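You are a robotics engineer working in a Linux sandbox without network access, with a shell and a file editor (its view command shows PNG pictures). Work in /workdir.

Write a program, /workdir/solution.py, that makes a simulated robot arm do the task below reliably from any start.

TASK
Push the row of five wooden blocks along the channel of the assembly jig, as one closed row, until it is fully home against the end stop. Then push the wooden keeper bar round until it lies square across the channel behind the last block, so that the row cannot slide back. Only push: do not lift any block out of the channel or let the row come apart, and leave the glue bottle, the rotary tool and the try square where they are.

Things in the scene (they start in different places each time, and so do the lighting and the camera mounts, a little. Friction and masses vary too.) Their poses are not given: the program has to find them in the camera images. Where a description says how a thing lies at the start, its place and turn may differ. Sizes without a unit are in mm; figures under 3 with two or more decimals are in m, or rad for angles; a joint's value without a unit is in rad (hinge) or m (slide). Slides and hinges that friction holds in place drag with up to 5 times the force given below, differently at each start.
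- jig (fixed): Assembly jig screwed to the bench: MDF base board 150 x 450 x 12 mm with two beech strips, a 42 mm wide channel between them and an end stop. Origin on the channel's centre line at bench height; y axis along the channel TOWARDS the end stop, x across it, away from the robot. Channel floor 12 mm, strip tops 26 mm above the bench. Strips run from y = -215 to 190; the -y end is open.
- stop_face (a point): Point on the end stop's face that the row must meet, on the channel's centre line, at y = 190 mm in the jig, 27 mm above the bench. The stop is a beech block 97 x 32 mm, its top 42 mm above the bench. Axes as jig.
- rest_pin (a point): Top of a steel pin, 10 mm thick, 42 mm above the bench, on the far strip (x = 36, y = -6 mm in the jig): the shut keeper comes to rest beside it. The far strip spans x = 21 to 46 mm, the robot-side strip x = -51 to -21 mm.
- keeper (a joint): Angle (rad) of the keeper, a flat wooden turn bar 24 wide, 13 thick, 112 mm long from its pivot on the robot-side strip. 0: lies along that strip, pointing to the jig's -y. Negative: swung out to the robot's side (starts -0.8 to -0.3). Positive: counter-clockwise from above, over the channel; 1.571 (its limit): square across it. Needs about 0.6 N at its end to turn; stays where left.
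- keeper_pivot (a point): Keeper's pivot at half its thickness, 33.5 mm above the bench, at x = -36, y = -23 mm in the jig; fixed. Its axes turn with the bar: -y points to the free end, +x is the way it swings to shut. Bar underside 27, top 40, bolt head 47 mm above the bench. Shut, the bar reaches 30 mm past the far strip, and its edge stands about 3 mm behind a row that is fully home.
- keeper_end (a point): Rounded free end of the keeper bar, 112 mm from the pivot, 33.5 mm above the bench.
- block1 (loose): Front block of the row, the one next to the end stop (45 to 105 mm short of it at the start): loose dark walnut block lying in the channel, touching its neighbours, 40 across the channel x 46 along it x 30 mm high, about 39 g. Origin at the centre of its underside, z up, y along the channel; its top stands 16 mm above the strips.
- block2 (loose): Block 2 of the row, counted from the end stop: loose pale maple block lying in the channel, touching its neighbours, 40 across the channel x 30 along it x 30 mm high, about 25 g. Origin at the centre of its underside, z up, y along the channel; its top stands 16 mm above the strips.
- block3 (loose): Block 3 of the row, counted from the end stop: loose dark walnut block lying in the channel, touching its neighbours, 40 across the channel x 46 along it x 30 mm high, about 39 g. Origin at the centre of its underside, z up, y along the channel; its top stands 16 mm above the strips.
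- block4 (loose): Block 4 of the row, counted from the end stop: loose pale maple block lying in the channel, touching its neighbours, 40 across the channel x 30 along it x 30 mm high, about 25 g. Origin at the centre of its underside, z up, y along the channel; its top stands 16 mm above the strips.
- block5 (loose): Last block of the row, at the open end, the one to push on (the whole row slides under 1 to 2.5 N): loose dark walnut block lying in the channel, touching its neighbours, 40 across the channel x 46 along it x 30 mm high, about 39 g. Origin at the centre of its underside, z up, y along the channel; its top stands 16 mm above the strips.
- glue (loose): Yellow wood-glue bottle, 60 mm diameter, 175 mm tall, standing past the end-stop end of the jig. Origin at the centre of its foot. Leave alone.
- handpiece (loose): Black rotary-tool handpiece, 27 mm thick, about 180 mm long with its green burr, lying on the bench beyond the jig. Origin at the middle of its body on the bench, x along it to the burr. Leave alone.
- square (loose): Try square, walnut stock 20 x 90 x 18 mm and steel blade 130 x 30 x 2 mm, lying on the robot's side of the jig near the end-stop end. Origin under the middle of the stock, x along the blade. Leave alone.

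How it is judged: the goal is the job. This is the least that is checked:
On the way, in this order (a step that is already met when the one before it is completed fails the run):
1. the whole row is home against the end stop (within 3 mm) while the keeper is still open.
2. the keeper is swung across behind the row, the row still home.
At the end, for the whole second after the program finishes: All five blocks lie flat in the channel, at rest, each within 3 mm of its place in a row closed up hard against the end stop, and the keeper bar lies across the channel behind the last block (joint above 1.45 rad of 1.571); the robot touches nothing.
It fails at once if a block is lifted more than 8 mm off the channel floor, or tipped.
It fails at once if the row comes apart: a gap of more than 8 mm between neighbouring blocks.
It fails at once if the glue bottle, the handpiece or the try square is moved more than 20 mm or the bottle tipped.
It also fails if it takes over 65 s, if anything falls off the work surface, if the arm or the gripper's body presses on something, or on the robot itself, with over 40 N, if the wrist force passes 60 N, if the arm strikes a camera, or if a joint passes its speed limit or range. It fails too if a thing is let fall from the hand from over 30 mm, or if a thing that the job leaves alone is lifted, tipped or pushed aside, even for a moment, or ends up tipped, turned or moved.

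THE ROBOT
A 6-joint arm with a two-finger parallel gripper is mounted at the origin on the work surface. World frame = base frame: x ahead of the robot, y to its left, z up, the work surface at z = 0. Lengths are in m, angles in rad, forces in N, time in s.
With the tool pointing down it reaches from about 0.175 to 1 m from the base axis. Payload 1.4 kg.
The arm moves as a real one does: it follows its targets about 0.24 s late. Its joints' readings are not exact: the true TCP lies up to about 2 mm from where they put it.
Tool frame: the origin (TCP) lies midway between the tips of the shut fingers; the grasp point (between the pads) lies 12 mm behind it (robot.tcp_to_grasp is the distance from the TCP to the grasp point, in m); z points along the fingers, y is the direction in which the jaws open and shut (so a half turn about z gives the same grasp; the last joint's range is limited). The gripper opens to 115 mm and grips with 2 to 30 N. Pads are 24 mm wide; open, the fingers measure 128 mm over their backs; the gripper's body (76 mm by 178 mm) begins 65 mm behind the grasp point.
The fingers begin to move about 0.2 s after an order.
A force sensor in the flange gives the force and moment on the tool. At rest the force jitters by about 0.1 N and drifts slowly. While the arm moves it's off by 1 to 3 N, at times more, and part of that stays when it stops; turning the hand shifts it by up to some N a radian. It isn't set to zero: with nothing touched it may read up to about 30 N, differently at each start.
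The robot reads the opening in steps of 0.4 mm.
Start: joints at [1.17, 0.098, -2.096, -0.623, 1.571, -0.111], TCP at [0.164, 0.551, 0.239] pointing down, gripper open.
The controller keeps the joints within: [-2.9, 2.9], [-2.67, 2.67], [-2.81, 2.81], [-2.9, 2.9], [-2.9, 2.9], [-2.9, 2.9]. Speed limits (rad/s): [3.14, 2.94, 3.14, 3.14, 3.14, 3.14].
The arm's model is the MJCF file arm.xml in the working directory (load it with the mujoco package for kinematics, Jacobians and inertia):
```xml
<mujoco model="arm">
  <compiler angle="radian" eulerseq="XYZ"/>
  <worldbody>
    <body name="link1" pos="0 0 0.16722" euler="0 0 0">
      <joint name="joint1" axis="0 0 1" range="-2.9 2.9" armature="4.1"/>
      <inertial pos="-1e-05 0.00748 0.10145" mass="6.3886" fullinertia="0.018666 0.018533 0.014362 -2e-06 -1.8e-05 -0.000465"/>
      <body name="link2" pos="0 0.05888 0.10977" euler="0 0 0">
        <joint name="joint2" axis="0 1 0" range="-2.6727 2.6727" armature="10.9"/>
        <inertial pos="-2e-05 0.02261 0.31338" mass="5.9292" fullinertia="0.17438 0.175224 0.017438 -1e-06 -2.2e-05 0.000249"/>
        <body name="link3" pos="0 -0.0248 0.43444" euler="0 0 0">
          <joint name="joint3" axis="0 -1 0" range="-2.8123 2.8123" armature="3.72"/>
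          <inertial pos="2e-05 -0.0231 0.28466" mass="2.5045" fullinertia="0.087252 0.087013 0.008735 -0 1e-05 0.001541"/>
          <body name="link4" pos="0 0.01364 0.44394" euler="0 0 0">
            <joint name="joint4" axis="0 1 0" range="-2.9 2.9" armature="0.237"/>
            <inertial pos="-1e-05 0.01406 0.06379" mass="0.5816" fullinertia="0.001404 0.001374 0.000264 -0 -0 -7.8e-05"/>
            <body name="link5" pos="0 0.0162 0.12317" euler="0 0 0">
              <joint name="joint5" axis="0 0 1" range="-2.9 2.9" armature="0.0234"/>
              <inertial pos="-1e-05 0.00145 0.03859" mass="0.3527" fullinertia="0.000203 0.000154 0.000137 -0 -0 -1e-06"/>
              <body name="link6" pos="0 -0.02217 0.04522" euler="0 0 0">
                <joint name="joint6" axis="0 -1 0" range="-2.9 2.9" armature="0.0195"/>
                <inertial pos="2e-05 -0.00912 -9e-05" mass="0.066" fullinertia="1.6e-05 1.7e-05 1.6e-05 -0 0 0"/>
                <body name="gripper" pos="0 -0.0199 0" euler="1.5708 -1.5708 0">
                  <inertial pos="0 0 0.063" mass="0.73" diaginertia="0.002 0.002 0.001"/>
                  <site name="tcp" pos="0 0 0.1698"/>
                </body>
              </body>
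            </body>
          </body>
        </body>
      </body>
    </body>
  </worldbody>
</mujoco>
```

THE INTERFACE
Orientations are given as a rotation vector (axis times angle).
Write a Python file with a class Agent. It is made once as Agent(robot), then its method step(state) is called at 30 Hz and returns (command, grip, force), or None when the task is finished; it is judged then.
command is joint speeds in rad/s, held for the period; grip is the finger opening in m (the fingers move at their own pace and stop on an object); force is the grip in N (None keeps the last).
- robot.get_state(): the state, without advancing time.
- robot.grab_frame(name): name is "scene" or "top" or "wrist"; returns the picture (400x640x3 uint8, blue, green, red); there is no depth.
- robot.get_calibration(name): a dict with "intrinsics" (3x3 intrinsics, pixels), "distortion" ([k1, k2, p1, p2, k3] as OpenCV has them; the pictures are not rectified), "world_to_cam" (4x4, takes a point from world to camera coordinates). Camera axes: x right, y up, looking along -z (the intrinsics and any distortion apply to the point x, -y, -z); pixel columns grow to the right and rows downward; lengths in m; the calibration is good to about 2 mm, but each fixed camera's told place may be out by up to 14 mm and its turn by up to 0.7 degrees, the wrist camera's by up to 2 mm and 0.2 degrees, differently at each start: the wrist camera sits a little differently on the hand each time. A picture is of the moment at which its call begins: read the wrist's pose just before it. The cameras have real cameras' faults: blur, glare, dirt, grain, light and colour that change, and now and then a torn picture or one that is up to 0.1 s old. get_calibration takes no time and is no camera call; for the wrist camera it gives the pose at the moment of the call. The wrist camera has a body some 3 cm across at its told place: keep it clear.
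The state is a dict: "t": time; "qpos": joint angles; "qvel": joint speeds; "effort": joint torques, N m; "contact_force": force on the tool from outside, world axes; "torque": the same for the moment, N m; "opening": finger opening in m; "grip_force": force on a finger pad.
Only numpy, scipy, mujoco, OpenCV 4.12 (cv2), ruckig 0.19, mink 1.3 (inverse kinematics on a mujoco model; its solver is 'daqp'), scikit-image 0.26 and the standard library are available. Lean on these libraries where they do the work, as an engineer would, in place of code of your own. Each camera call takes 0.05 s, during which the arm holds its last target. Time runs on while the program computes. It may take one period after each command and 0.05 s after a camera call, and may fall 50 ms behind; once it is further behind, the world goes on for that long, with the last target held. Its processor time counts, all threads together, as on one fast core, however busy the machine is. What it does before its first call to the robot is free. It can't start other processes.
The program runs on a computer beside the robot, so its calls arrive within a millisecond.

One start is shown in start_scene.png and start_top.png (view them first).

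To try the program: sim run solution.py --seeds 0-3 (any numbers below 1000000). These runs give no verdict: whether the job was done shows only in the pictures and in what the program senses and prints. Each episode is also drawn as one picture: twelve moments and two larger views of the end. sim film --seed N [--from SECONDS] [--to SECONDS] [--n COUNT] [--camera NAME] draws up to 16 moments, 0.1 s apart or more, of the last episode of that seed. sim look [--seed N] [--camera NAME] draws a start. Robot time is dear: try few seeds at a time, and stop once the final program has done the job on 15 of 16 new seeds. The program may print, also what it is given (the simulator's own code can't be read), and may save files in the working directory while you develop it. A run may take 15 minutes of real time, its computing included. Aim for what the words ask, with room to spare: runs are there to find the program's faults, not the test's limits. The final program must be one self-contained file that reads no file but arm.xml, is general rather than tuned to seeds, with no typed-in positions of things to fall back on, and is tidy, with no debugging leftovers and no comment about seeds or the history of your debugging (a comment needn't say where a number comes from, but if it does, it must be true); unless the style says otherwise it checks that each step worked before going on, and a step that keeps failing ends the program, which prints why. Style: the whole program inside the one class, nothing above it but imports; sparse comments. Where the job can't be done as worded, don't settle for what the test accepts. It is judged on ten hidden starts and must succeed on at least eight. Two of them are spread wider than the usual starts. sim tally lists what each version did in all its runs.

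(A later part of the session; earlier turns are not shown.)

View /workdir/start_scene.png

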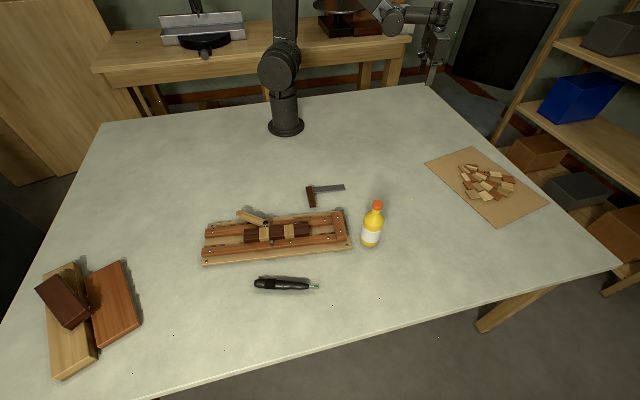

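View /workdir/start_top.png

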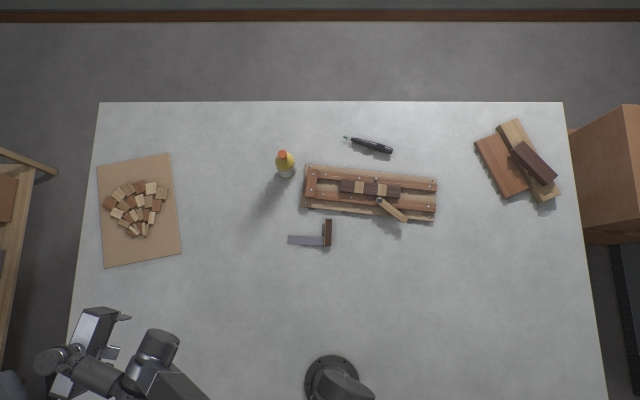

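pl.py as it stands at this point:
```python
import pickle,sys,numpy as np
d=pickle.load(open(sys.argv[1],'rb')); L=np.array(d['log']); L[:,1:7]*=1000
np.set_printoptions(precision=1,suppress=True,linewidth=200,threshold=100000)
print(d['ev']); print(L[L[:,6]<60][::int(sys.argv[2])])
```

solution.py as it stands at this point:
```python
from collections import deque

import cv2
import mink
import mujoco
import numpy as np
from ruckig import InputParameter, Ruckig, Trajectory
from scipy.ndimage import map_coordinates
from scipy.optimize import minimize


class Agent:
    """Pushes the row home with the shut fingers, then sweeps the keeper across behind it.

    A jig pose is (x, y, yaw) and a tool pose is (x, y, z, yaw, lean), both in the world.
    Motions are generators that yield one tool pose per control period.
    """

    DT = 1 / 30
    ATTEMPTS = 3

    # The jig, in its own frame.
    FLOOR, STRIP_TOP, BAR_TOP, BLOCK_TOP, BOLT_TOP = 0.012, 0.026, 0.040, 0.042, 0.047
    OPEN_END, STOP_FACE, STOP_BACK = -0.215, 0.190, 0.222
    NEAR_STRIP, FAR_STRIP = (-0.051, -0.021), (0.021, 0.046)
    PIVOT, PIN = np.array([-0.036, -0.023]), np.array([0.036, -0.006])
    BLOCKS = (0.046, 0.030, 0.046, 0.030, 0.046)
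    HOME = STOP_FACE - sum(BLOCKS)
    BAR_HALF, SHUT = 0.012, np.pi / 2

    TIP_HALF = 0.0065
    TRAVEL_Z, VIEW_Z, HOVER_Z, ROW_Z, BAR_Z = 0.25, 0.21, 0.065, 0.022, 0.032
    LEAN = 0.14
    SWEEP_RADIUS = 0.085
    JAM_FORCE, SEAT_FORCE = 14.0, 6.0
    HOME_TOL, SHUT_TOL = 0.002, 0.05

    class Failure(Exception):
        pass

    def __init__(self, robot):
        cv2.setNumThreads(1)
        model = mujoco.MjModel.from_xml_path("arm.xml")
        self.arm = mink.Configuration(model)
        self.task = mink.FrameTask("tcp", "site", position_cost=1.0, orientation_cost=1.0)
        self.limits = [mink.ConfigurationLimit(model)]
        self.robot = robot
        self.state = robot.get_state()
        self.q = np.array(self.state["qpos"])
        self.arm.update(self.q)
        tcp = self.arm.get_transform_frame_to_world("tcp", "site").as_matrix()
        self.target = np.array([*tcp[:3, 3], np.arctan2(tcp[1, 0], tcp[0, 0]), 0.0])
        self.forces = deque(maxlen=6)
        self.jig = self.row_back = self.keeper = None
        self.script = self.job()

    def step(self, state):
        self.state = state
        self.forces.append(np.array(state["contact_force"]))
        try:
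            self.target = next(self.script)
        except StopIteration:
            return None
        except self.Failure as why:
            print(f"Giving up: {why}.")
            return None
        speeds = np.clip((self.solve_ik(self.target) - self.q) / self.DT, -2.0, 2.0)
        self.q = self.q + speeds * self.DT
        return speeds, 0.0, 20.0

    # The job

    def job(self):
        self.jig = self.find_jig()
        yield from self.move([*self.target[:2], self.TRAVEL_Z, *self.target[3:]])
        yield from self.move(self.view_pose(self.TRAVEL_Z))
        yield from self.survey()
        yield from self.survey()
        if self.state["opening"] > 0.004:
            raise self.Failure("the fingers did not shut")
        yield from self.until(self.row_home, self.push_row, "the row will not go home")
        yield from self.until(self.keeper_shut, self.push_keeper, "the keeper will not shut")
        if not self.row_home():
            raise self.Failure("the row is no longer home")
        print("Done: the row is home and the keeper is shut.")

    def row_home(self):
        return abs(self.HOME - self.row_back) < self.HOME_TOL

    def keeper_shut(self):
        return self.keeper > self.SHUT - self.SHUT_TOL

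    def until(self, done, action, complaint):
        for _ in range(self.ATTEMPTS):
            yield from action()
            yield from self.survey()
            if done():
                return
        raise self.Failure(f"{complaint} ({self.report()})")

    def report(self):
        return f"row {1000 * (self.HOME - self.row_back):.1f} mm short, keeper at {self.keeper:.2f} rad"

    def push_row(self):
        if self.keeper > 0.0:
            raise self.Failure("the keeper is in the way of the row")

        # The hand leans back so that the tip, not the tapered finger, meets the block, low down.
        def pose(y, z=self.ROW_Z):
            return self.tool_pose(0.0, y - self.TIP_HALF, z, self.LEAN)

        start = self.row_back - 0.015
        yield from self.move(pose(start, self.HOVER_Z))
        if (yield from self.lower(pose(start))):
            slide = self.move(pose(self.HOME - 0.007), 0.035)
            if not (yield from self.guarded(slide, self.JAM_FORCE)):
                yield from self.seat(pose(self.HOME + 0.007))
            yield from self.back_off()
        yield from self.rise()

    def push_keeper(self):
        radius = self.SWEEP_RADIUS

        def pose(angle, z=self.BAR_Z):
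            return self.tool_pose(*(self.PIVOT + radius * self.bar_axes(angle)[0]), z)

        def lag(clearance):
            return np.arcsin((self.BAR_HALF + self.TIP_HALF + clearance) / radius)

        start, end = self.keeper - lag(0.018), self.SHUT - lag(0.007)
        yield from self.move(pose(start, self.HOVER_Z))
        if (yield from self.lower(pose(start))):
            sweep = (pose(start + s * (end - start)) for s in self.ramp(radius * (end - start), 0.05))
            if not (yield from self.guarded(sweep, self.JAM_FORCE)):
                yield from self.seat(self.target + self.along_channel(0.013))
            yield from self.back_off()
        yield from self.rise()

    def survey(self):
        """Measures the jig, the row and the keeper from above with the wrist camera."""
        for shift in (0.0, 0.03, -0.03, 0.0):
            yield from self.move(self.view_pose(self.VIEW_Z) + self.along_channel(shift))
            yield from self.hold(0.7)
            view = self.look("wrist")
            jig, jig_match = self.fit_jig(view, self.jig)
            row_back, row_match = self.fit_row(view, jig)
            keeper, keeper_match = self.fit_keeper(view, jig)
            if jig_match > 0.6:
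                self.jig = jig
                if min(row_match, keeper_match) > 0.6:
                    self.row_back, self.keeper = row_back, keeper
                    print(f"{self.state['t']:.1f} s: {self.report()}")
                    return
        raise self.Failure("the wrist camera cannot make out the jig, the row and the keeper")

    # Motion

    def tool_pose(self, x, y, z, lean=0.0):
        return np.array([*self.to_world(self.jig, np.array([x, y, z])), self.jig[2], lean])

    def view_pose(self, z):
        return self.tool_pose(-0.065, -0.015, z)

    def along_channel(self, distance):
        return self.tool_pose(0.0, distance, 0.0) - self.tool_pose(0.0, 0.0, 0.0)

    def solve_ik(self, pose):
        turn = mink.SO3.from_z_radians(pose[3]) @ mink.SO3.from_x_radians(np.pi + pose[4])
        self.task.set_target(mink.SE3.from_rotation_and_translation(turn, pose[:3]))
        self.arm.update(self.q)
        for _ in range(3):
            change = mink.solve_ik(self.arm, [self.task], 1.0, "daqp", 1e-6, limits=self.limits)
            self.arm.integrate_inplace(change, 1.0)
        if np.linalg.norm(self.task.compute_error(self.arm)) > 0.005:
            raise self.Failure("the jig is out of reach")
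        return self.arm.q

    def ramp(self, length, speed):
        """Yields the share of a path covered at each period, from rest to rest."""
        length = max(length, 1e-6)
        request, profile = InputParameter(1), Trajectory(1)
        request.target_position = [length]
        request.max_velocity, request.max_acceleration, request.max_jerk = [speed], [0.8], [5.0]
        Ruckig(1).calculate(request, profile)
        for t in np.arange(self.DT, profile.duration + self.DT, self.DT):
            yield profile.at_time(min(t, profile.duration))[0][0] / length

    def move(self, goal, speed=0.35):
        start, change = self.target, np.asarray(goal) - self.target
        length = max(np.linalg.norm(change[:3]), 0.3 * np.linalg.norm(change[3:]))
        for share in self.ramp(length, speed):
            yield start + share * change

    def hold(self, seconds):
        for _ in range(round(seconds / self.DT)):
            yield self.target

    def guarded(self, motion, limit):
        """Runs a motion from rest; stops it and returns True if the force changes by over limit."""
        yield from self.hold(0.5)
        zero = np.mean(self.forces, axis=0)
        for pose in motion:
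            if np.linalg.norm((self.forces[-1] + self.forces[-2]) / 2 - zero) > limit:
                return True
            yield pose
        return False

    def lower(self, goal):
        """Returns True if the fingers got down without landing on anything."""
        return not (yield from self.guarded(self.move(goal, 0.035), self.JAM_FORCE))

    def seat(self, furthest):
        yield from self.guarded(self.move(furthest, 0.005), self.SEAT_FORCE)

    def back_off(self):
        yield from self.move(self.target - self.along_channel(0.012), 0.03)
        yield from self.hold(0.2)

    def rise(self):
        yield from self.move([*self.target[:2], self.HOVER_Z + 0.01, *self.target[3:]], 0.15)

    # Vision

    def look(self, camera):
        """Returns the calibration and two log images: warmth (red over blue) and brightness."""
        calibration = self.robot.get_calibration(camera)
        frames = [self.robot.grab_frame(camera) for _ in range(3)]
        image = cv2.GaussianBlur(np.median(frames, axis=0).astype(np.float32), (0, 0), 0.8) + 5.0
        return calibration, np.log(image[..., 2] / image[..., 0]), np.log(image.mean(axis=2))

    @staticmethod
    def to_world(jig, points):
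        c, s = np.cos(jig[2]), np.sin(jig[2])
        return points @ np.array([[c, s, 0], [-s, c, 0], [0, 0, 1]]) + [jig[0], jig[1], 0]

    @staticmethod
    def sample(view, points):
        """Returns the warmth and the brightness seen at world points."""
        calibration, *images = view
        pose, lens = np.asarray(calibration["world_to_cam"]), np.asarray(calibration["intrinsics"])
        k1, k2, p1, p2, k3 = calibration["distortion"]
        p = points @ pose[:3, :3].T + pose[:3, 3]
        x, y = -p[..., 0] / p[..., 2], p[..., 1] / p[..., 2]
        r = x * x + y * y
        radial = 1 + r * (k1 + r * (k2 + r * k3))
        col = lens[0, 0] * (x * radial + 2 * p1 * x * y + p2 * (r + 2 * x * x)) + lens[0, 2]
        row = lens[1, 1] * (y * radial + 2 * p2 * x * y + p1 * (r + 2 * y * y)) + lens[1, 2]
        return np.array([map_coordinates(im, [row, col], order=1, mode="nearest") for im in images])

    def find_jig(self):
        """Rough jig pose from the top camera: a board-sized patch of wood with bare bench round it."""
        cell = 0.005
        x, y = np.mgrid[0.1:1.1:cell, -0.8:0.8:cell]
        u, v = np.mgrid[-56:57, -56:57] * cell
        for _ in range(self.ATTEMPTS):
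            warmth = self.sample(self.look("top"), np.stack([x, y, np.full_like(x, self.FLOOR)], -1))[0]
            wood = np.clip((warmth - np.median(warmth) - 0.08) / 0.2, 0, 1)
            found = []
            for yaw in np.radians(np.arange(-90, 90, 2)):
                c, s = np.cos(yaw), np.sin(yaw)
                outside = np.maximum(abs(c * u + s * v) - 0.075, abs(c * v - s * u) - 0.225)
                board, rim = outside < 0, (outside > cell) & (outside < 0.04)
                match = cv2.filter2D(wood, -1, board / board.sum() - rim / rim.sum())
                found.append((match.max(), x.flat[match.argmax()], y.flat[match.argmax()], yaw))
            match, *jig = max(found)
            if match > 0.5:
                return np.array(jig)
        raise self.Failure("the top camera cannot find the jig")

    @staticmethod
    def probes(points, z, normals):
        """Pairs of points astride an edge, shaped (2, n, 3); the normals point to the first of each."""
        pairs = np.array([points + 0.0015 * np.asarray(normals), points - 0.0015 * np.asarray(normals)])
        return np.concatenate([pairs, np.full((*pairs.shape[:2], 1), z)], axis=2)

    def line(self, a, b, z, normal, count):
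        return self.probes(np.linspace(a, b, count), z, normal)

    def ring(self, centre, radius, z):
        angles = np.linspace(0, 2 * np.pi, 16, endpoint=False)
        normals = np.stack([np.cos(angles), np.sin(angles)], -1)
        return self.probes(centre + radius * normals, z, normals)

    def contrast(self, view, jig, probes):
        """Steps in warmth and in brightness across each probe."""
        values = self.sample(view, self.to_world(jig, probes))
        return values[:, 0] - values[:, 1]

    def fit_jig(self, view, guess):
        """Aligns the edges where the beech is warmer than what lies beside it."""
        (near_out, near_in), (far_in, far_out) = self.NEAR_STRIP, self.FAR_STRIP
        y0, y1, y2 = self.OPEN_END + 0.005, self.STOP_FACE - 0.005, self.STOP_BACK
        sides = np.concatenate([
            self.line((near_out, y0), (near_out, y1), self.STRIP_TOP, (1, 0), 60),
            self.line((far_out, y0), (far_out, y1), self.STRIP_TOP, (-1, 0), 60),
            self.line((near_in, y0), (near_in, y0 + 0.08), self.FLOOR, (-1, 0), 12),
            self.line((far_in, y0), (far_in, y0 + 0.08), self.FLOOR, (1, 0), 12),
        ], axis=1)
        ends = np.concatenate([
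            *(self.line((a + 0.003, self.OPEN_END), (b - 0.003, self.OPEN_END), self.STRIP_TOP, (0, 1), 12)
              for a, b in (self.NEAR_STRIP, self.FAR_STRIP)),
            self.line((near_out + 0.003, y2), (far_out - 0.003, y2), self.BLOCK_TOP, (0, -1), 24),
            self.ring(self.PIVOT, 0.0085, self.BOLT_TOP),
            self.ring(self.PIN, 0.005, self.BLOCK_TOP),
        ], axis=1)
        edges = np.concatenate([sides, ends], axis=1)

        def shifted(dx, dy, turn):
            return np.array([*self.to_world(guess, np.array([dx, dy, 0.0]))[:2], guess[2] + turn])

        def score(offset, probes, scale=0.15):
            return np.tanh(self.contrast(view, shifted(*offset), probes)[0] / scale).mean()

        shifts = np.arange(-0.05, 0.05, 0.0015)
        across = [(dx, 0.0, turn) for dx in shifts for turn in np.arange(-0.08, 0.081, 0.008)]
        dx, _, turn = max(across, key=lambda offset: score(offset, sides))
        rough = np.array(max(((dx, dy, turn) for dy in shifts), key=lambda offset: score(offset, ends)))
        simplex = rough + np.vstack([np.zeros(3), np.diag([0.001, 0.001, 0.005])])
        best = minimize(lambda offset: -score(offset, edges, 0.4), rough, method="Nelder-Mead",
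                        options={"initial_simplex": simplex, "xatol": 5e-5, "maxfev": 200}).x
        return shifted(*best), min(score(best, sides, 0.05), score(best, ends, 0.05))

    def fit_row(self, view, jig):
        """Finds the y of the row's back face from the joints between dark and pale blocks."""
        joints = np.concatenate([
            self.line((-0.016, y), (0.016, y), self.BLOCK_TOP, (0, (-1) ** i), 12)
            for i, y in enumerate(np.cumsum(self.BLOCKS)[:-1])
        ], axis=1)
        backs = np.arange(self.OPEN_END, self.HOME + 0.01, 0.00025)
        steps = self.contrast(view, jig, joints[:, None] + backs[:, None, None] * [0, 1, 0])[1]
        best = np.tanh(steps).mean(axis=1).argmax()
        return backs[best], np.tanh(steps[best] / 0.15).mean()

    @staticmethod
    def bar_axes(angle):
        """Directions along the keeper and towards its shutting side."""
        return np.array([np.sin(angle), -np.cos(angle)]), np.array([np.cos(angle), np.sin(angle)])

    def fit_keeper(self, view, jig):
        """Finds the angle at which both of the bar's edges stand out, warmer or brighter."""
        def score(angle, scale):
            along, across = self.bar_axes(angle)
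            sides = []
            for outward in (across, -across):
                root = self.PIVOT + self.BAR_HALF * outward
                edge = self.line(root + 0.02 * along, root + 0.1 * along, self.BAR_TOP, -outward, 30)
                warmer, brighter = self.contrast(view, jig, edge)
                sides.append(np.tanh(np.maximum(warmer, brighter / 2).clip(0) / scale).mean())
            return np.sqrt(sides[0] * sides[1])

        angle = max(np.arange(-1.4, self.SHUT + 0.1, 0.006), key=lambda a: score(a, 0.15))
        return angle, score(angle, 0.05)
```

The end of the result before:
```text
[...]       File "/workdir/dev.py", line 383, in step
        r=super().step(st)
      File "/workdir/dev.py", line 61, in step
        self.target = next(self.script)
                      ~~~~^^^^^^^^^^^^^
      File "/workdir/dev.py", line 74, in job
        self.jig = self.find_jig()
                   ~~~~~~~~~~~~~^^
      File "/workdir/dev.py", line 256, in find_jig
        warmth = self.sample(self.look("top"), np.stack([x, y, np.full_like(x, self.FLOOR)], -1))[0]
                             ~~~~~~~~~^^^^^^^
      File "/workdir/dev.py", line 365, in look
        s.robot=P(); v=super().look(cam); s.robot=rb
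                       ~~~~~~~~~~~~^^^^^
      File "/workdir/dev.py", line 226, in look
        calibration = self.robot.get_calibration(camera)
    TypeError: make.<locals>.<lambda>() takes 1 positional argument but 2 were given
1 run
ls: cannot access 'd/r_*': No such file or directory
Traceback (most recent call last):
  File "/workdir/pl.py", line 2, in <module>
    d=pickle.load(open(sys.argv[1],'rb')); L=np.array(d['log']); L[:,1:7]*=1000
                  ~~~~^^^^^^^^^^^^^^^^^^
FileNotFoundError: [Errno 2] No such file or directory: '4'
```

```bash
cd /workdir; sed -i 's/get_calibration=rb.get_calibration/get_calibration=staticmethod(rb.get_calibration)/' mkdev.sh; sh mkdev.sh; sim run dev.py --seeds 1; python pl.py $(ls -t d/r_*|head -1) 4
```

```text
seed 1: ran (33.51 s, 0.92 s of it while the program computed)
  peaks (forces smoothed over 0.04 s; joint_speed as a share of its limit): {'wrist_N': 8.87, 'joint_speed': 0.31}
  printed:
       jig [0.5239 0.0749 0.2632] 0.94 row 1.00 keeper -0.782 0.99 4.4 s: row 79.7 mm short, keeper at -0.78 rad
       jig [0.524  0.0747 0.2634] 0.94 row 1.00 keeper -0.782 1.00 6.0 s: row 79.7 mm short, keeper at -0.78 rad
       guard 6.0 True t 15.0 [  1.2 -14.9  23. ]
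       jig [0.524  0.0746 0.2633] 0.92 row 1.00 keeper -0.782 1.00 18.3 s: row -0.0 mm short, keeper at -0.78 rad
       guard 6.0 True t 28.6 [ 46.1 -41.9  33. ]
       jig [0.5241 0.0747 0.2631] 0.93 row 1.00 keeper 1.576 0.99 31.9 s: row -0.0 mm short, keeper at 1.58 rad
    Done: the row is home and the keeper is shut.
    d/r_4230.pkl
seed 1 drawn, picture: /workdir/pics/film_6_1.png
1 run
[(7.4917, 9.3917, 14.0, False), (9.3917, 12.5917, 14.0, False), (12.5917, 15.025, 6.0, True), (19.6917, 21.325, 14.0, False), (21.325, 26.2917, 14.0, False), (26.2917, 28.625, 6.0, True)]
[[   8.5   -0.  -109.2   50.4    1.1 -109.8   59.    -6.    -7.8   -4.2]
 [   8.6   -0.  -109.2   45.8    1.  -109.8   54.3   -6.1   -7.6   -3.9]
 [   8.8   -0.  -109.2   41.1    0.9 -109.8   49.8   -6.    -7.8   -4.1]
 [   8.9   -0.  -109.2   36.4    0.9 -109.7   45.2   -6.8   -8.3   -4. ]
 [   9.    -0.  -109.2   31.8    1.  -109.8   40.6   -6.5   -8.5   -4.6]
 [   9.2   -0.  -109.2   27.1    1.1 -109.8   36.    -6.4   -8.3   -3.4]
 [   9.3   -0.  -109.2   22.7    1.1 -109.8   31.3   -6.3   -6.5   -4. ]
 [   9.4   -0.  -109.2   22.     1.  -109.8   26.8   -6.7   -7.6   -4.5]
 [   9.6   -0.  -109.2   22.     0.8 -109.7   23.9   -5.9   -7.8   -3.7]
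 [   9.7   -0.  -109.2   22.     1.  -109.8   23.4   -5.8   -7.6   -3.7]
 [   9.8   -0.  -109.2   22.     1.2 -109.9   23.4   -6.6   -7.6   -3.6]
 [  10.    -0.  -109.    22.     1.2 -109.9   23.2   -6.7   -7.8   -3.6]
 [  10.1   -0.  -105.2   22.     1.2 -109.8   23.1   -6.4   -7.7   -3.8]
 [  10.2   -0.  -100.5   22.     1.6 -108.7   23.2   -6.3   -8.4   -4.1]
 [  10.4   -0.   -95.8   22.     1.  -104.4   22.3   -6.    -8.4   -4.1]
 [  10.5   -0.   -91.2   22.     0.7  -99.5   22.2   -5.9   -8.2   -4.2]
 [  10.6   -0.   -86.5   22.     1.   -94.9   22.7   -5.6   -8.9   -5.4]
 [  10.8   -0.   -81.8   22.     1.1  -90.3   22.9   -6.8   -8.4   -5.2]
 [  10.9   -0.   -77.2   22.     1.1  -85.7   22.9   -6.    -8.2   -4.8]
 [  11.    -0.   -72.5   22.     1.1  -81.    22.9   -6.4   -8.4   -4.6]
 [  11.2   -0.   -67.8   22.     1.1  -76.3   22.9   -6.2   -8.8   -5.2]
 [  11.3   -0.   -63.2   22.     1.1  -71.6   22.9   -6.3   -8.9   -4.7]
 [  11.4   -0.   -58.5   22.     1.1  -67.    22.9   -6.    -8.7   -5.1]
 [  11.6   -0.   -53.8   22.     1.1  -62.3   22.9   -6.4   -8.6   -4.6]
 [  11.7   -0.   -49.2   22.     1.1  -57.6   22.9   -6.9   -8.7   -5.3]
 [  11.8   -0.   -44.5   22.     1.1  -52.9   22.9   -6.5   -8.7   -4.6]
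 [  12.    -0.   -39.8   22.     1.1  -48.3   22.9   -6.    -8.9   -4.1]
 [  12.1   -0.   -35.2   22.     1.1  -43.6   22.9   -5.9   -8.8   -4.8]
 [  12.2   -0.   -30.5   22.     1.1  -38.9   22.9   -6.6   -7.9   -3.8]
 [  12.4    0.   -25.8   22.     1.1  -34.2   22.9   -6.3   -8.6   -4.6]
 [  12.5    0.   -21.8   22.     1.1  -29.6   22.9   -6.7   -8.2   -3.8]
 [  12.6   -0.   -21.5   22.     1.2  -25.3   22.9   -6.3   -8.    -4.2]
 [  12.8   -0.   -21.5   22.     1.1  -23.    22.9   -6.9   -7.9   -3.9]
 [  12.9   -0.   -21.5   22.     1.2  -22.3   22.9   -6.4   -8.5   -4.6]
 [  13.    -0.   -21.5   22.     1.2  -22.2   22.9   -6.7   -8.3   -4.2]
 [  13.2   -0.   -21.3   22.     1.2  -22.    22.9   -6.8   -8.6   -4.3]
 [  13.3   -0.   -20.7   22.     1.2  -21.9   22.9   -6.5   -8.3   -4.1]
 [  13.4   -0.   -20.    22.     1.1  -21.4   22.9   -6.2   -8.7   -4.6]
 [  13.6   -0.   -19.3   22.     1.1  -20.8   22.9   -6.2   -8.4   -4. ]
 [  13.7   -0.   -18.7   22.     1.1  -20.2   22.9   -6.1   -8.4   -4.4]
 [  13.8   -0.   -18.    22.     1.1  -19.5   22.9   -6.    -8.3   -5.1]
 [  14.    -0.   -17.3   22.     1.1  -18.9   22.9   -6.5   -8.    -4.8]
 [  14.1   -0.   -16.7   22.     1.1  -18.2   22.9   -6.4   -8.2   -4.3]
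 [  14.2   -0.   -16.    22.     1.1  -17.5   22.9   -6.1   -8.2   -4.3]
 [  14.4   -0.   -15.3   22.     1.1  -16.9   22.9   -6.8   -8.3   -4.3]
 [  14.5   -0.   -14.7   22.     1.2  -16.2   22.9   -6.6   -8.3   -4.3]
 [  14.6   -0.   -14.    22.     1.2  -15.5   22.9   -6.3   -8.1   -4.8]
 [  14.8   -0.   -13.3   22.     1.1  -15.    22.9   -6.2   -9.7   -4.9]
 [  14.9   -0.   -12.7   22.     1.2  -14.9   23.    -6.4  -12.6   -5.4]
 [  15.    -0.   -12.    22.     1.2  -14.9   23.    -6.8  -15.5   -5.4]
 [  15.2   -0.   -13.7   22.     1.2  -14.9   23.1   -7.   -16.8   -5.2]
 [  15.3   -0.   -17.7   22.     1.2  -14.9   23.1   -7.   -15.7   -5.2]
 [  15.4   -0.   -21.7   22.     1.   -15.1   23.    -6.1   -8.9   -4.1]
 [  15.6   -0.   -24.    22.     0.9  -18.    23.    -6.7   -8.2   -4.5]
 [  15.7   -0.   -24.    22.     1.4  -21.8   23.4   -6.4   -7.7   -4.8]
 [  15.8   -0.   -24.    22.     1.4  -23.5   23.5   -6.6   -7.1   -4.9]
 [  16.    -0.   -24.    25.9    1.2  -24.    23.2   -7.2   -7.3   -4.3]
 [  16.1   -0.   -24.    41.     0.4  -24.    23.6   -7.4   -8.2   -5. ]
 [  16.2   -0.   -24.    60.5    0.7  -24.2   32.4   -7.    -7.3   -5. ]
 [  16.4   -0.   -24.    73.     1.5  -24.5   49.6   -6.9   -7.5   -4.7]
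 [  20.7 -116.   -51.7   50.4 -115.   -52.2   58.7   -6.9   -7.9   -2.7]
 [  20.8 -116.   -51.7   45.8 -115.3  -52.1   53.9   -6.6   -7.5   -3.1]
 [  21.  -116.   -51.7   41.1 -115.6  -51.9   49.3   -6.4   -7.2   -3.7]
 [  21.1 -116.   -51.7   36.4 -115.3  -52.1   44.9   -6.4   -7.9   -3.4]
 [  21.2 -116.   -51.7   32.4 -115.   -52.2   40.4   -6.6   -7.7   -4.1]
 [  21.4 -116.   -51.7   32.  -115.1  -52.2   35.9   -6.6   -7.4   -3.7]
 [  21.5 -116.   -51.7   32.  -115.2  -52.1   33.4   -6.8   -7.1   -3.4]
 [  21.6 -116.   -51.7   32.  -114.9  -52.3   33.2   -6.6   -7.5   -3.4]
 [  21.8 -116.   -51.7   32.  -114.7  -52.4   33.2   -6.5   -7.    -2.9]
 [  21.9 -115.9  -52.    32.  -114.8  -52.3   33.    -6.6   -7.3   -3.3]
 [  22.  -114.2  -56.4   32.  -114.8  -52.4   32.9   -6.8   -7.1   -3.2]
 [  22.2 -111.3  -62.4   32.  -113.8  -54.8   33.    -6.3   -6.9   -3.6]
 [  22.3 -108.   -68.2   32.  -111.6  -59.5   32.9   -6.2   -7.2   -3.2]
 [  22.4 -104.2  -73.7   32.  -108.8  -65.    32.8   -6.5   -7.4   -4. ]
 [  22.6 -100.   -78.9   32.  -105.6  -70.2   32.7   -6.2   -6.3   -2.9]
 [  22.7  -95.5  -83.7   32.  -101.7  -75.5   32.7   -6.2   -6.8   -3. ]
 [  22.8  -90.5  -88.2   32.   -97.5  -80.6   32.7   -6.4   -6.4   -3.3]
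 [  23.   -85.2  -92.3   32.   -92.8  -85.4   32.7   -6.7   -5.6   -2.8]
 [  23.1  -79.7  -95.9   32.   -87.8  -89.7   32.7   -7.    -5.2   -4.2]
 [  23.2  -73.8  -99.1   32.   -82.5  -93.7   32.8   -6.2   -6.8   -3.8]
 [  23.4  -67.7 -101.9   32.   -76.8  -97.2   32.8   -7.7   -6.3   -3.2]
 [  23.5  -61.5 -104.1   32.   -71.  -100.4   32.8   -7.4   -7.2   -3.9]
 [  23.6  -55.  -105.8   32.   -65.  -103.4   32.8   -7.5   -7.2   -3.4]
 [  23.8  -48.5 -107.1   32.   -58.7 -105.6   32.8   -7.2   -6.8   -3.4]
 [  23.9  -41.9 -107.8   32.   -52.2 -106.9   32.8   -7.2   -6.6   -3.7]
 [  24.   -35.2 -108.    32.   -45.6 -107.8   32.8   -7.3   -6.    -4. ]
 [  24.2  -28.5 -107.7   32.   -38.9 -108.2   32.8   -8.2   -6.5   -2.8]
 [  24.3  -21.9 -106.8   32.   -32.2 -108.3   32.9   -7.3   -7.1   -3.2]
 [  24.4  -15.4 -105.5   32.   -25.6 -107.8   32.9   -7.4   -7.5   -3.9]
 [  24.6   -9.  -103.6   32.   -19.  -106.8   32.9   -7.9   -6.9   -3.7]
 [  24.7   -2.8 -101.2   32.   -12.5 -105.3   32.9   -7.5   -6.6   -3.9]
 [  24.8    3.3  -98.4   32.    -6.2 -103.3   32.9   -7.6   -6.9   -4. ]
 [  25.     9.   -95.1   32.    -0.  -100.8   32.9   -7.    -7.3   -4.3]
 [  25.1   14.6  -91.3   32.     5.9  -97.8   33.    -6.6   -7.8   -3. ]
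 [  25.2   19.7  -87.2   32.    11.6  -94.4   32.9   -7.8   -7.5   -3.4]
 [  25.4   24.6  -82.6   32.    17.   -90.5   33.    -7.4   -7.3   -4.3]
 [  25.5   29.1  -77.7   32.    22.1  -86.2   33.    -7.4   -8.1   -4.2]
 [  25.6   33.2  -72.4   32.    26.9  -81.5   33.    -7.2   -8.5   -4. ]
 [  25.8   36.8  -66.8   32.    31.2  -76.5   33.    -7.4   -8.1   -3.9]
 [  25.9   40.   -61.    32.    35.2  -71.1   33.    -7.3   -7.5   -4. ]
 [  26.    42.8  -54.9   32.    38.7  -65.5   33.    -7.1   -8.4   -3.8]
 [  26.2   44.8  -49.4   32.    41.8  -59.5   33.    -7.7   -8.3   -3.8]
 [  26.3   45.1  -48.5   32.    44.3  -53.8   33.    -6.7   -8.4   -3.8]
 [  26.4   45.1  -48.5   32.    45.5  -50.5   33.    -7.3   -8.4   -3.7]
 [  26.6   45.1  -48.5   32.    45.9  -49.5   33.    -7.4   -8.5   -4.1]
 [  26.7   45.1  -48.5   32.    46.1  -49.2   33.    -7.5   -8.3   -3.2]
 [  26.8   45.1  -48.5   32.    46.1  -49.    33.    -7.3   -8.5   -3.7]
 [  27.    45.1  -47.8   32.    46.1  -48.9   33.    -7.2   -8.5   -3.6]
 [  27.1   45.1  -47.2   32.    46.2  -48.6   33.    -7.1   -8.4   -3.7]
 [  27.2   45.1  -46.5   32.    46.4  -48.    33.    -7.    -8.8   -3.9]
 [  27.4   45.1  -45.8   32.    46.5  -47.4   33.    -7.1   -8.5   -3.7]
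 [  27.5   45.1  -45.2   32.    46.5  -46.7   33.    -6.9   -8.3   -3.7]
 [  27.6   45.1  -44.5   32.    46.5  -46.1   32.9   -5.8   -8.6   -3.3]
 [  27.8   45.1  -43.8   32.    46.3  -45.3   32.8   -6.1   -8.6   -3. ]
 [  27.9   45.1  -43.2   32.    46.1  -44.6   32.6   -5.5   -8.1   -3.2]
 [  28.    45.1  -42.5   32.    46.1  -43.9   32.7   -5.5   -8.1   -3.9]
 [  28.2   45.1  -41.8   32.    46.   -43.2   32.8   -5.3   -8.3   -4.1]
 [  28.3   45.1  -41.2   32.    46.   -42.6   32.8   -5.3   -9.    -4. ]
 [  28.4   45.1  -40.5   32.    46.1  -42.1   32.9   -5.8  -10.6   -4.9]
 [  28.6   45.1  -39.8   32.    46.1  -42.    32.9   -5.2  -12.8   -5.9]
 [  28.7   45.1  -39.7   32.    46.1  -41.9   33.    -4.9  -15.    -6.9]
 [  28.8   45.1  -43.2   32.    46.1  -41.8   33.    -4.6  -15.5   -7.4]
 [  29.    45.1  -47.2   32.    46.1  -42.    33.    -4.1  -11.7   -6.9]
 [  29.1   45.1  -50.9   32.    45.9  -43.6   33.    -5.9   -7.4   -4.1]
 [  29.2   45.1  -51.5   32.    46.4  -47.6   33.7   -7.1   -6.5   -3.9]
 [  29.4   45.1  -51.5   32.    46.6  -50.4   33.7   -6.6   -7.5   -3.5]
 [  29.5   45.1  -51.5   32.8   46.2  -51.3   33.2   -6.4   -7.2   -3.5]
 [  29.6   45.1  -51.5   42.    45.9  -51.5   32.9   -6.3   -7.3   -3.6]
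 [  29.8   45.1  -51.5   58.9   45.5  -51.5   36.5   -7.    -7.3   -4.6]
 [  29.9   45.1  -51.5   72.2   46.3  -51.8   49.6   -5.3   -7.5   -3.9]]
```

View /workdir/pics/film_6_1.png

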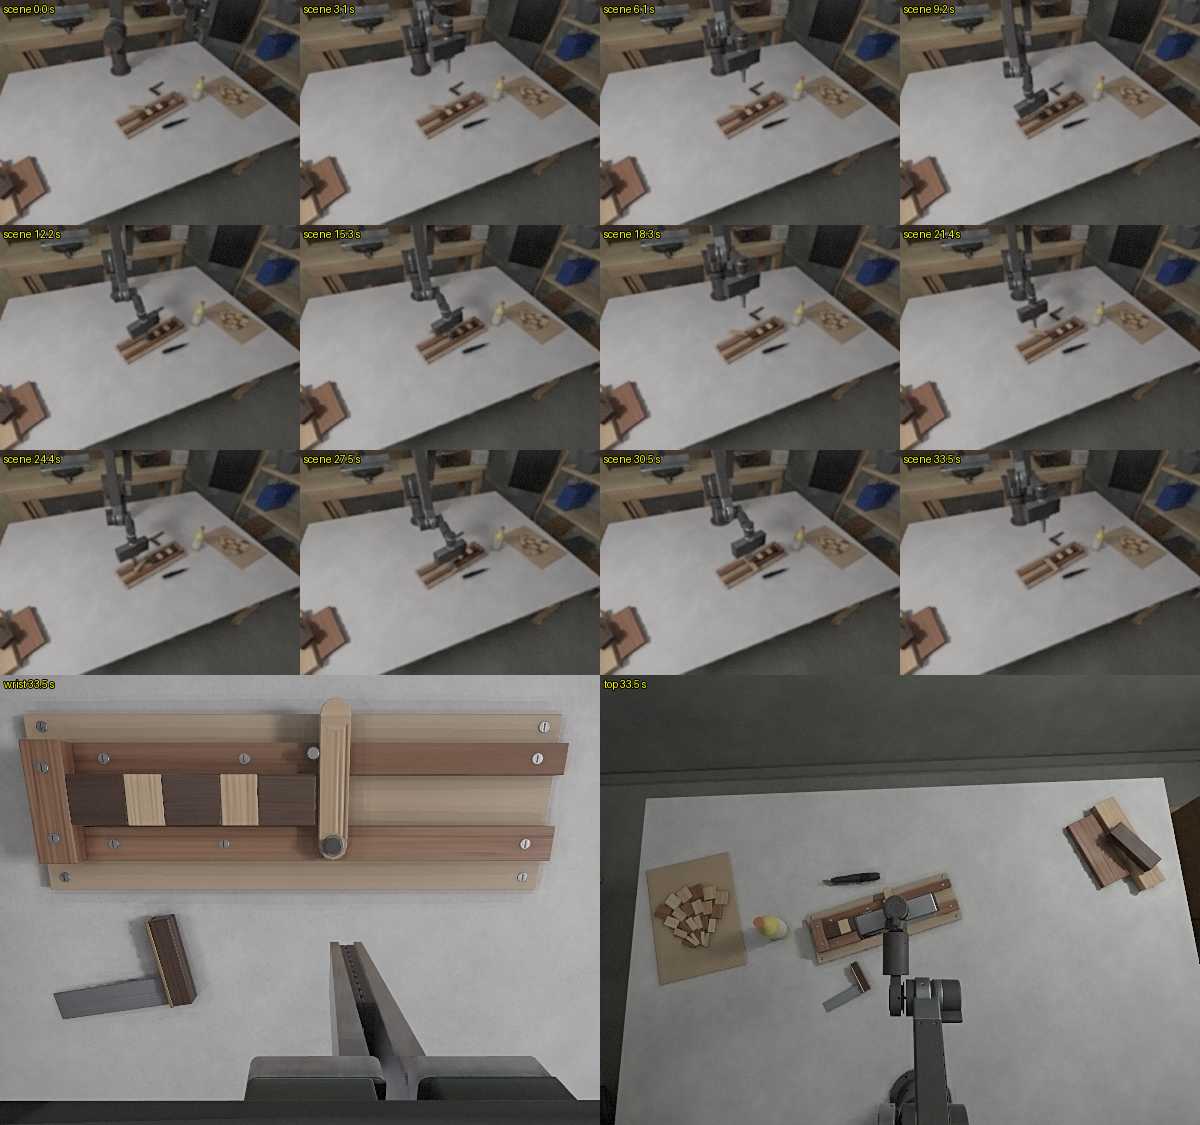

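```bash
cd /workdir; sim run dev.py --seeds 4,6,8,9; cat > ov.py <<'E'
import pickle,sys,numpy as np,cv2
rows=[]
for f in sys.argv[1:]:
    v=pickle.load(open(f,'rb'))['views']
    rows.append(np.hstack([v[i][2][0] for i in (1,-2,-1)]))
cv2.imwrite('m.png',np.vstack(rows))
E
python ov.py $(ls -t d/r_*|head -4)
```

View /workdir/m.png

```text
seed 4: ran (39.23 s, 1.09 s of it while the program computed)
  peaks (forces smoothed over 0.04 s; joint_speed as a share of its limit): {'wrist_N': 8.63, 'joint_speed': 0.27}
  printed:
       jig [ 0.6031 -0.0892 -0.2572] 0.69 row 1.00 keeper -0.506 0.99 4.8 s: row 85.5 mm short, keeper at -0.51 rad
       jig [ 0.6032 -0.0892 -0.2578] 0.69 row 1.00 keeper -0.500 0.99 6.4 s: row 85.5 mm short, keeper at -0.50 rad
       guard 6.0 True t 15.1 [  1.2 -16.7  23. ]
       jig [ 0.6032 -0.0892 -0.2583] 0.69 row 1.00 keeper -0.506 0.97 18.4 s: row 3.7 mm short, keeper at -0.51 rad
       guard 6.0 True t 24.7 [  1.3 -16.7  23. ]
       jig [ 0.6033 -0.0892 -0.2585] 0.69 row 1.00 keeper -0.506 0.97 28.0 s: row 3.7 mm short, keeper at -0.51 rad
       guard 6.0 True t 34.3 [  1.2 -16.7  23. ]
       jig [ 0.6032 -0.0892 -0.2584] 0.69 row 1.00 keeper -0.506 0.97 37.6 s: row 3.7 mm short, keeper at -0.51 rad
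    Giving up: the row will not go home (row 3.7 mm short, keeper at -0.51 rad).
    d/r_3742.pkl
seed 6: ran (33.03 s, 0.95 s of it while the program computed)
  peaks (forces smoothed over 0.04 s; joint_speed as a share of its limit): {'wrist_N': 8.15, 'joint_speed': 0.24}
  printed:
       jig [ 0.6712 -0.0012 -0.0806] 0.89 row 1.00 keeper -0.296 1.00 4.8 s: row 67.5 mm short, keeper at -0.30 rad
       jig [ 0.6712 -0.0012 -0.0809] 0.88 row 1.00 keeper -0.290 1.00 6.3 s: row 67.5 mm short, keeper at -0.29 rad
       guard 6.0 True t 15.1 [  1.1 -13.7  23. ]
       jig [ 0.6711 -0.0011 -0.0813] 0.89 row 1.00 keeper -0.290 1.00 18.3 s: row 0.2 mm short, keeper at -0.29 rad
       guard 6.0 True t 28.1 [ 46.3 -40.7  33.4]
       jig [ 0.6712 -0.0012 -0.0815] 0.96 row 1.00 keeper 1.582 1.00 31.4 s: row 0.2 mm short, keeper at 1.58 rad
    Done: the row is home and the keeper is shut.
    d/r_0757.pkl
seed 8: ran (33.64 s, 0.96 s of it while the program computed)
  peaks (forces smoothed over 0.04 s; joint_speed as a share of its limit): {'wrist_N': 9.02, 'joint_speed': 0.35}
  printed:
       jig [ 0.4771 -0.0339  0.1644] 0.83 row 1.00 keeper -0.566 1.00 4.7 s: row 80.7 mm short, keeper at -0.57 rad
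       jig [ 0.4766 -0.0314  0.1638] 0.74 row 1.00 keeper -0.542 1.00 6.1 s: row 83.2 mm short, keeper at -0.54 rad
       guard 6.0 True t 15.1 [  1.2 -15.4  23. ]
       jig [ 0.4769 -0.034   0.1639] 0.78 row 1.00 keeper -0.560 1.00 18.4 s: row -1.0 mm short, keeper at -0.56 rad
       guard 6.0 True t 28.7 [ 46.3 -39.8  33.1]
       jig [ 0.4769 -0.034   0.1637] 0.8 row 1.00 keeper 1.600 0.98 32.0 s: row -1.0 mm short, keeper at 1.60 rad
    Done: the row is home and the keeper is shut.
    d/r_3289.pkl
seed 9: ran (33.29 s, 0.91 s of it while the program computed)
  peaks (forces smoothed over 0.04 s; joint_speed as a share of its limit): {'wrist_N': 8.74, 'joint_speed': 0.32}
  printed:
       jig [0.5069 0.0161 0.1597] 0.85 row 1.00 keeper -0.722 1.00 4.6 s: row 51.0 mm short, keeper at -0.72 rad
       jig [0.5071 0.0156 0.1598] 0.86 row 1.00 keeper -0.734 0.99 6.1 s: row 50.5 mm short, keeper at -0.73 rad
       guard 6.0 True t 14.6 [  1.2 -12.8  23. ]
       jig [0.5071 0.0156 0.1598] 0.86 row 1.00 keeper -0.734 1.00 17.9 s: row 0.2 mm short, keeper at -0.73 rad
       guard 6.0 True t 28.4 [ 46.3 -39.9  33.1]
       jig [0.5072 0.0156 0.1597] 0.87 row 1.00 keeper 1.576 0.99 31.6 s: row 0.2 mm short, keeper at 1.58 rad
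    Done: the row is home and the keeper is shut.
    d/r_1360.pkl
seed 4 drawn, picture: /workdir/pics/film_10_4.png
seed 6 drawn, picture: /workdir/pics/film_10_6.png
seed 8 drawn, picture: /workdir/pics/film_10_8.png
seed 9 drawn, picture: /workdir/pics/film_10_9.png
4 run
```

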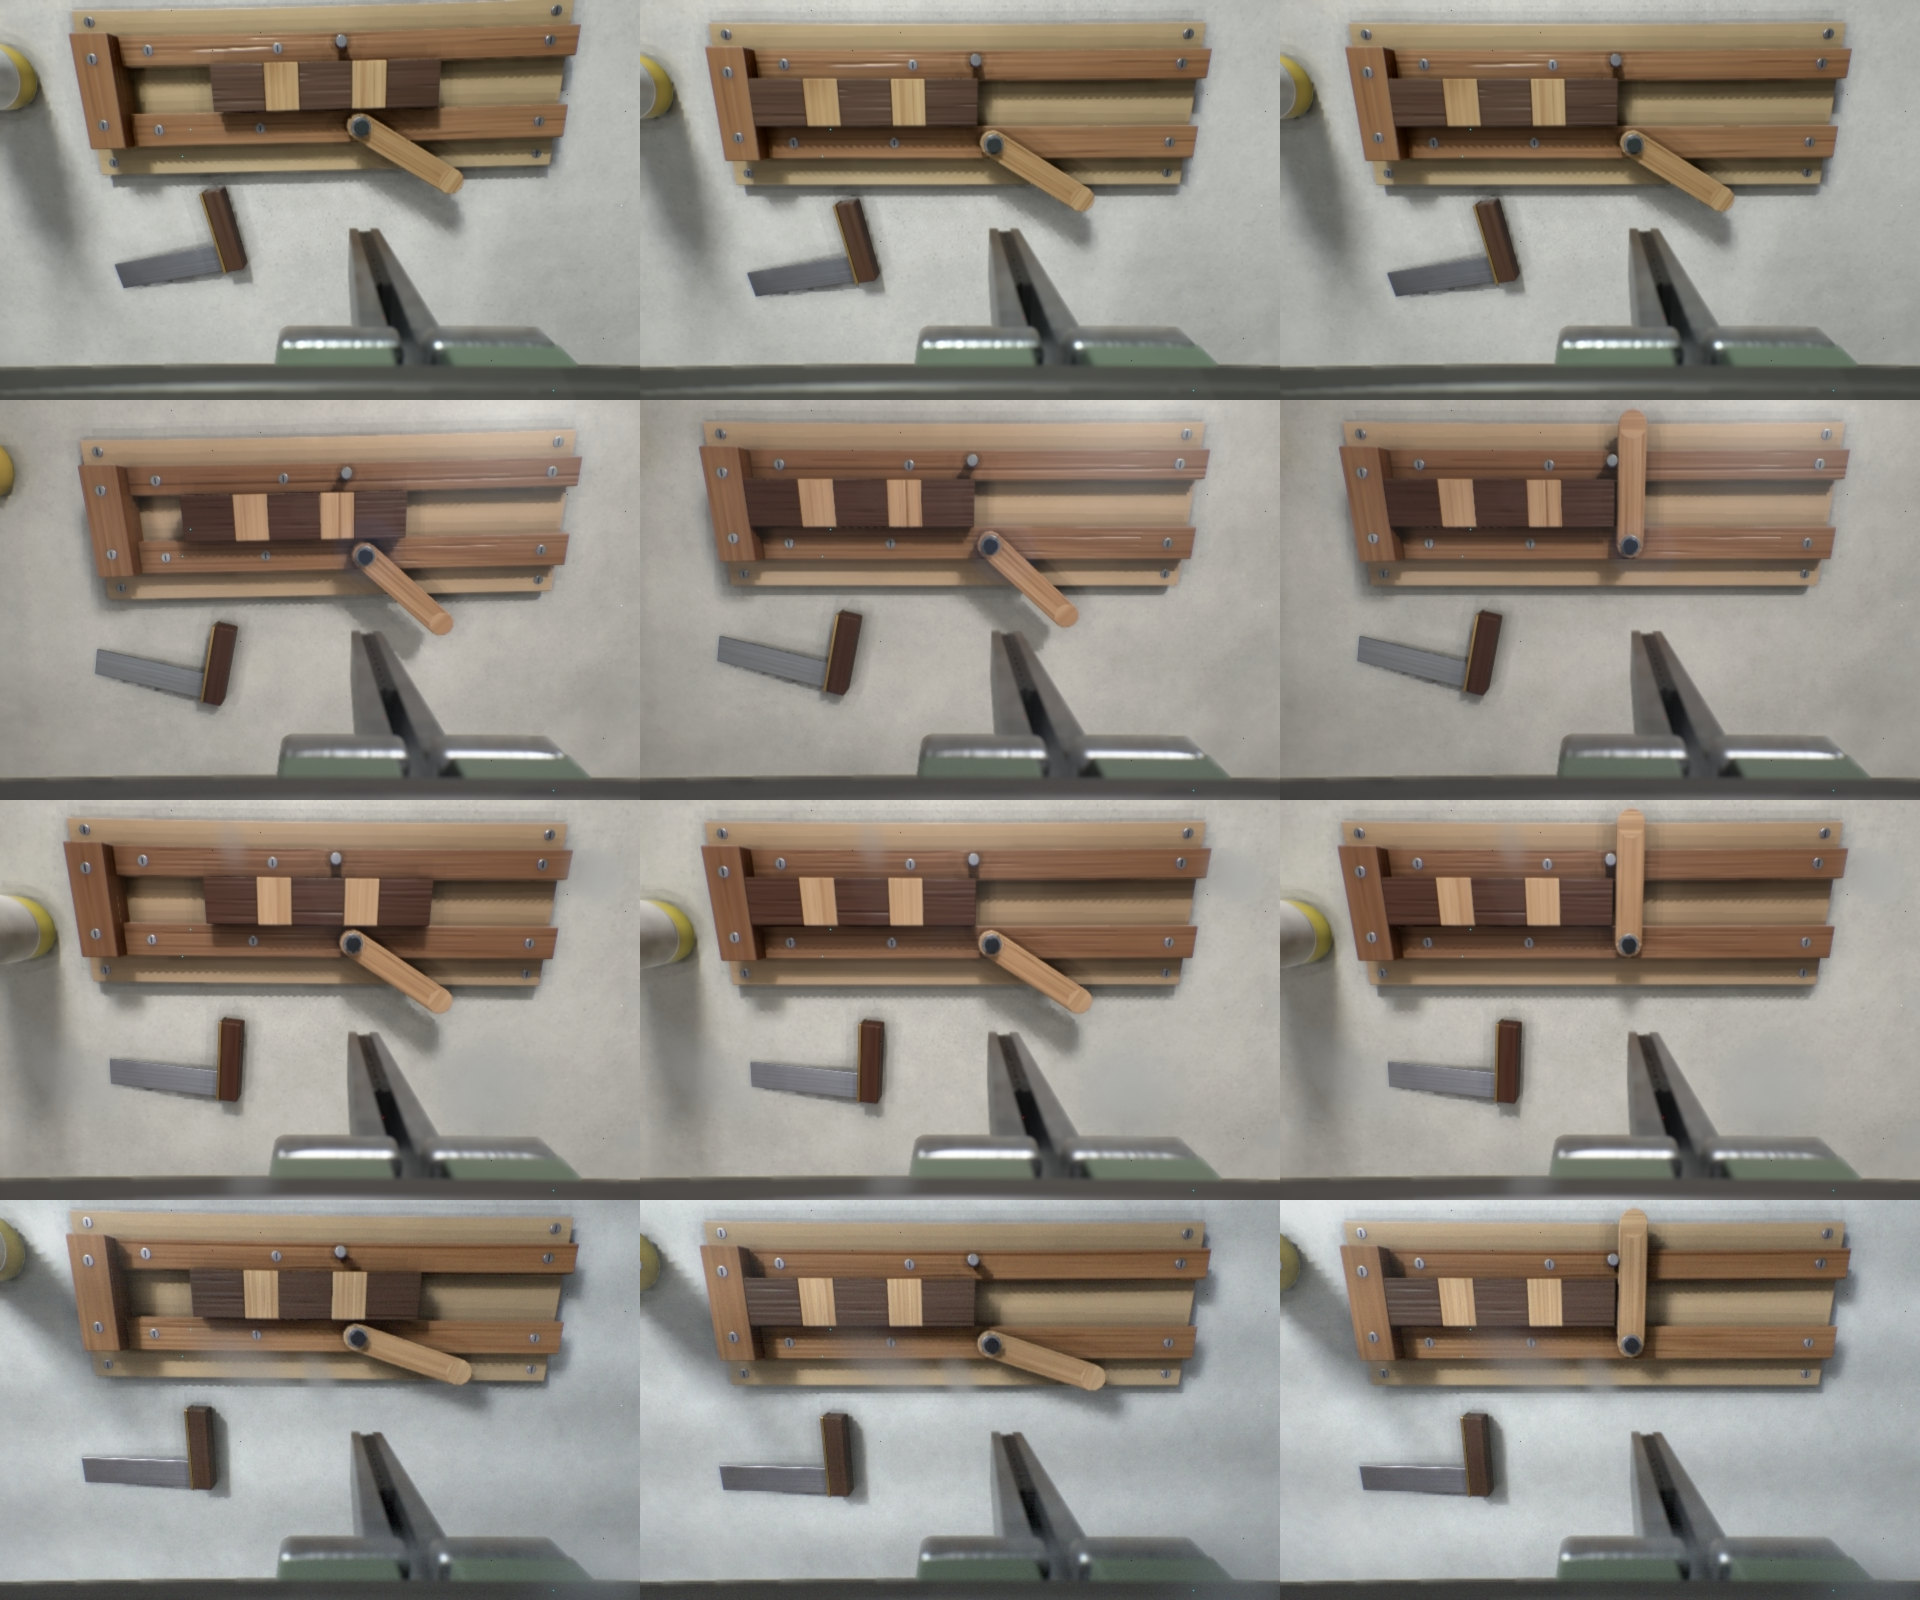

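```bash
cd /workdir; python - <<'E'
s=open('solution.py').read()
def rep(a,b):
    global s
    assert s.count(a)==1,a
    s=s.replace(a,b)
rep('''    A jig pose is (x, y, yaw) and a tool pose is (x, y, z, yaw, lean), both in the world.
''','''    A jig pose is (x, y, z, yaw) and a tool pose is (x, y, z, yaw, lean), both in the world.
    The jig's z only takes up the camera's error of scale: tool heights are set from the bench.
''')
rep("return np.array([*self.to_world(self.jig, np.array([x, y, z])), self.jig[2], lean])","return np.array([*self.to_world(self.jig, np.array([x, y, 0.0]))[:2], z, self.jig[3], lean])")
rep("np.cos(jig[2]), np.sin(jig[2])","np.cos(jig[3]), np.sin(jig[3])")
rep("+ [jig[0], jig[1], 0]","+ jig[:3]")
rep("y.flat[match.argmax()], yaw))","y.flat[match.argmax()], 0.0, yaw))")
rep('''        def shifted(dx, dy, turn):
            return np.array([*self.to_world(guess, np.array([dx, dy, 0.0]))[:2], guess[2] + turn])
''','''        def shifted(dx, dy, z, turn):
            return np.array([*self.to_world(guess, np.array([dx, dy, 0.0]))[:2], z, guess[3] + turn])
''')
a=s.index("        across = [(dx, 0.0, turn)"); b=s.index("        best = minimize")
s=s[:a]+'''        across = [(dx, 0.0, 0.0, turn) for dx in shifts for turn in np.arange(-0.08, 0.081, 0.008)]
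        dx, _, _, turn = max(across, key=lambda offset: score(offset, sides))
        along = [(dx, dy, z, turn) for dy in shifts for z in np.arange(-0.01, 0.011, 0.002)]
        rough = np.array(max(along, key=lambda offset: score(offset, ends)))
        simplex = rough + np.vstack([np.zeros(4), np.diag([0.001, 0.001, 0.002, 0.005])])
'''+s[b:]
rep('"maxfev": 200','"maxfev": 300')
open('solution.py','w').write(s)
m=open('mkdev.sh').read().replace("[0,0,-s.jig[2]]","[0,0,0,-s.jig[3]]"); open('mkdev.sh','w').write(m)
E
cat > t3.py <<'E'
import pickle,glob,cv2,numpy as np,time,sys
from solution import Agent
a=Agent.__new__(Agent)
class R:
    def get_calibration(s,n): return s.c
    def grab_frame(s,n): s.i=(s.i+1)%3; return s.f[s.i]
a.robot=R(); a.robot.i=0
for f in sorted(glob.glob('d/r_*')):
    print(f)
    for cam,c,fr,_ in pickle.load(open(f,'rb'))['views']:
        a.robot.c,a.robot.f=c,fr
        if cam=='top': j=g=a.find_jig(); print('  top',g.round(4)); continue
        t=time.process_time(); v=a.look(cam); j,m=a.fit_jig(v,j); r=a.fit_row(v,j); k=a.fit_keeper(v,j)
        print('  ',j.round(4),'%.2f row %.1f %.2f keeper %.3f %.2f  %.2fs'%(m,1000*(a.HOME-r[0]),r[1],*k,time.process_time()-t))
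E
python t3.py
```

```text
d/r_0757.pkl
  top [ 0.665   0.005   0.     -0.0698]
   [ 0.6713 -0.0013 -0.0019 -0.0807] 0.88 row 67.2 1.00 keeper -0.296 1.00  0.24s
   [ 0.6712 -0.0012 -0.0017 -0.0809] 0.87 row 67.2 1.00 keeper -0.296 1.00  0.24s
   [ 0.6711 -0.0012 -0.0018 -0.0812] 0.88 row -0.3 1.00 keeper -0.290 1.00  0.23s
   [ 0.6711 -0.0012 -0.0018 -0.0813] 0.95 row -0.3 1.00 keeper 1.582 1.00  0.23s
d/r_1360.pkl
  top [0.515  0.03   0.     0.1396]
   [ 0.507   0.0159 -0.0027  0.1589] 0.85 row 50.5 1.00 keeper -0.728 1.00  0.23s
   [ 0.5071  0.0159 -0.0028  0.1595] 0.85 row 50.5 1.00 keeper -0.728 0.99  0.24s
   [ 0.5071  0.0158 -0.0029  0.1592] 0.86 row -0.3 1.00 keeper -0.728 0.99  0.23s
   [ 0.5072  0.0159 -0.003   0.1593] 0.87 row -0.3 1.00 keeper 1.570 0.99  0.23s
d/r_3289.pkl
  top [ 0.475  -0.03    0.      0.1745]
   [ 0.477  -0.0327 -0.0035  0.1634] 0.81 row 81.7 1.00 keeper -0.554 1.00  0.23s
   [ 0.4769 -0.0327 -0.0035  0.1629] 0.83 row 81.7 1.00 keeper -0.554 1.00  0.24s
   [ 0.4768 -0.0327 -0.0036  0.1639] 0.85 row -0.5 1.00 keeper -0.554 1.00  0.24s
   [ 0.4769 -0.0326 -0.0036  0.1634] 0.89 row -0.5 1.00 keeper 1.570 0.99  0.24s
d/r_3742.pkl
  top [ 0.59   -0.08    0.     -0.2793]
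   [ 0.6027 -0.0919 -0.0052 -0.2579] 0.82 row 83.0 1.00 keeper -0.536 0.99  0.23s
   [ 0.6026 -0.0918 -0.0053 -0.2581] 0.82 row 82.7 1.00 keeper -0.536 1.00  0.23s
   [ 0.6027 -0.0918 -0.0054 -0.2584] 0.83 row -0.5 1.00 keeper -0.536 0.99  0.24s
   [ 0.6027 -0.0919 -0.0054 -0.2587] 0.82 row -0.5 1.00 keeper -0.536 0.99  0.23s
   [ 0.6027 -0.0918 -0.0054 -0.2586] 0.82 row -0.5 1.00 keeper -0.536 0.99  0.23s
d/r_4230.pkl
  top [0.51   0.1    0.     0.2443]
   [ 0.5238  0.0755 -0.0034  0.2634] 0.94 row 80.7 1.00 keeper -0.770 0.99  0.23s
   [ 0.524   0.0756 -0.0036  0.2634] 0.95 row 80.5 1.00 keeper -0.770 1.00  0.23s
   [ 0.5239  0.0756 -0.0037  0.2635] 0.94 row -0.0 1.00 keeper -0.770 1.00  0.23s
   [ 0.5239  0.0757 -0.0035  0.2633] 0.97 row 0.2 1.00 keeper 1.558 0.98  0.23s
```

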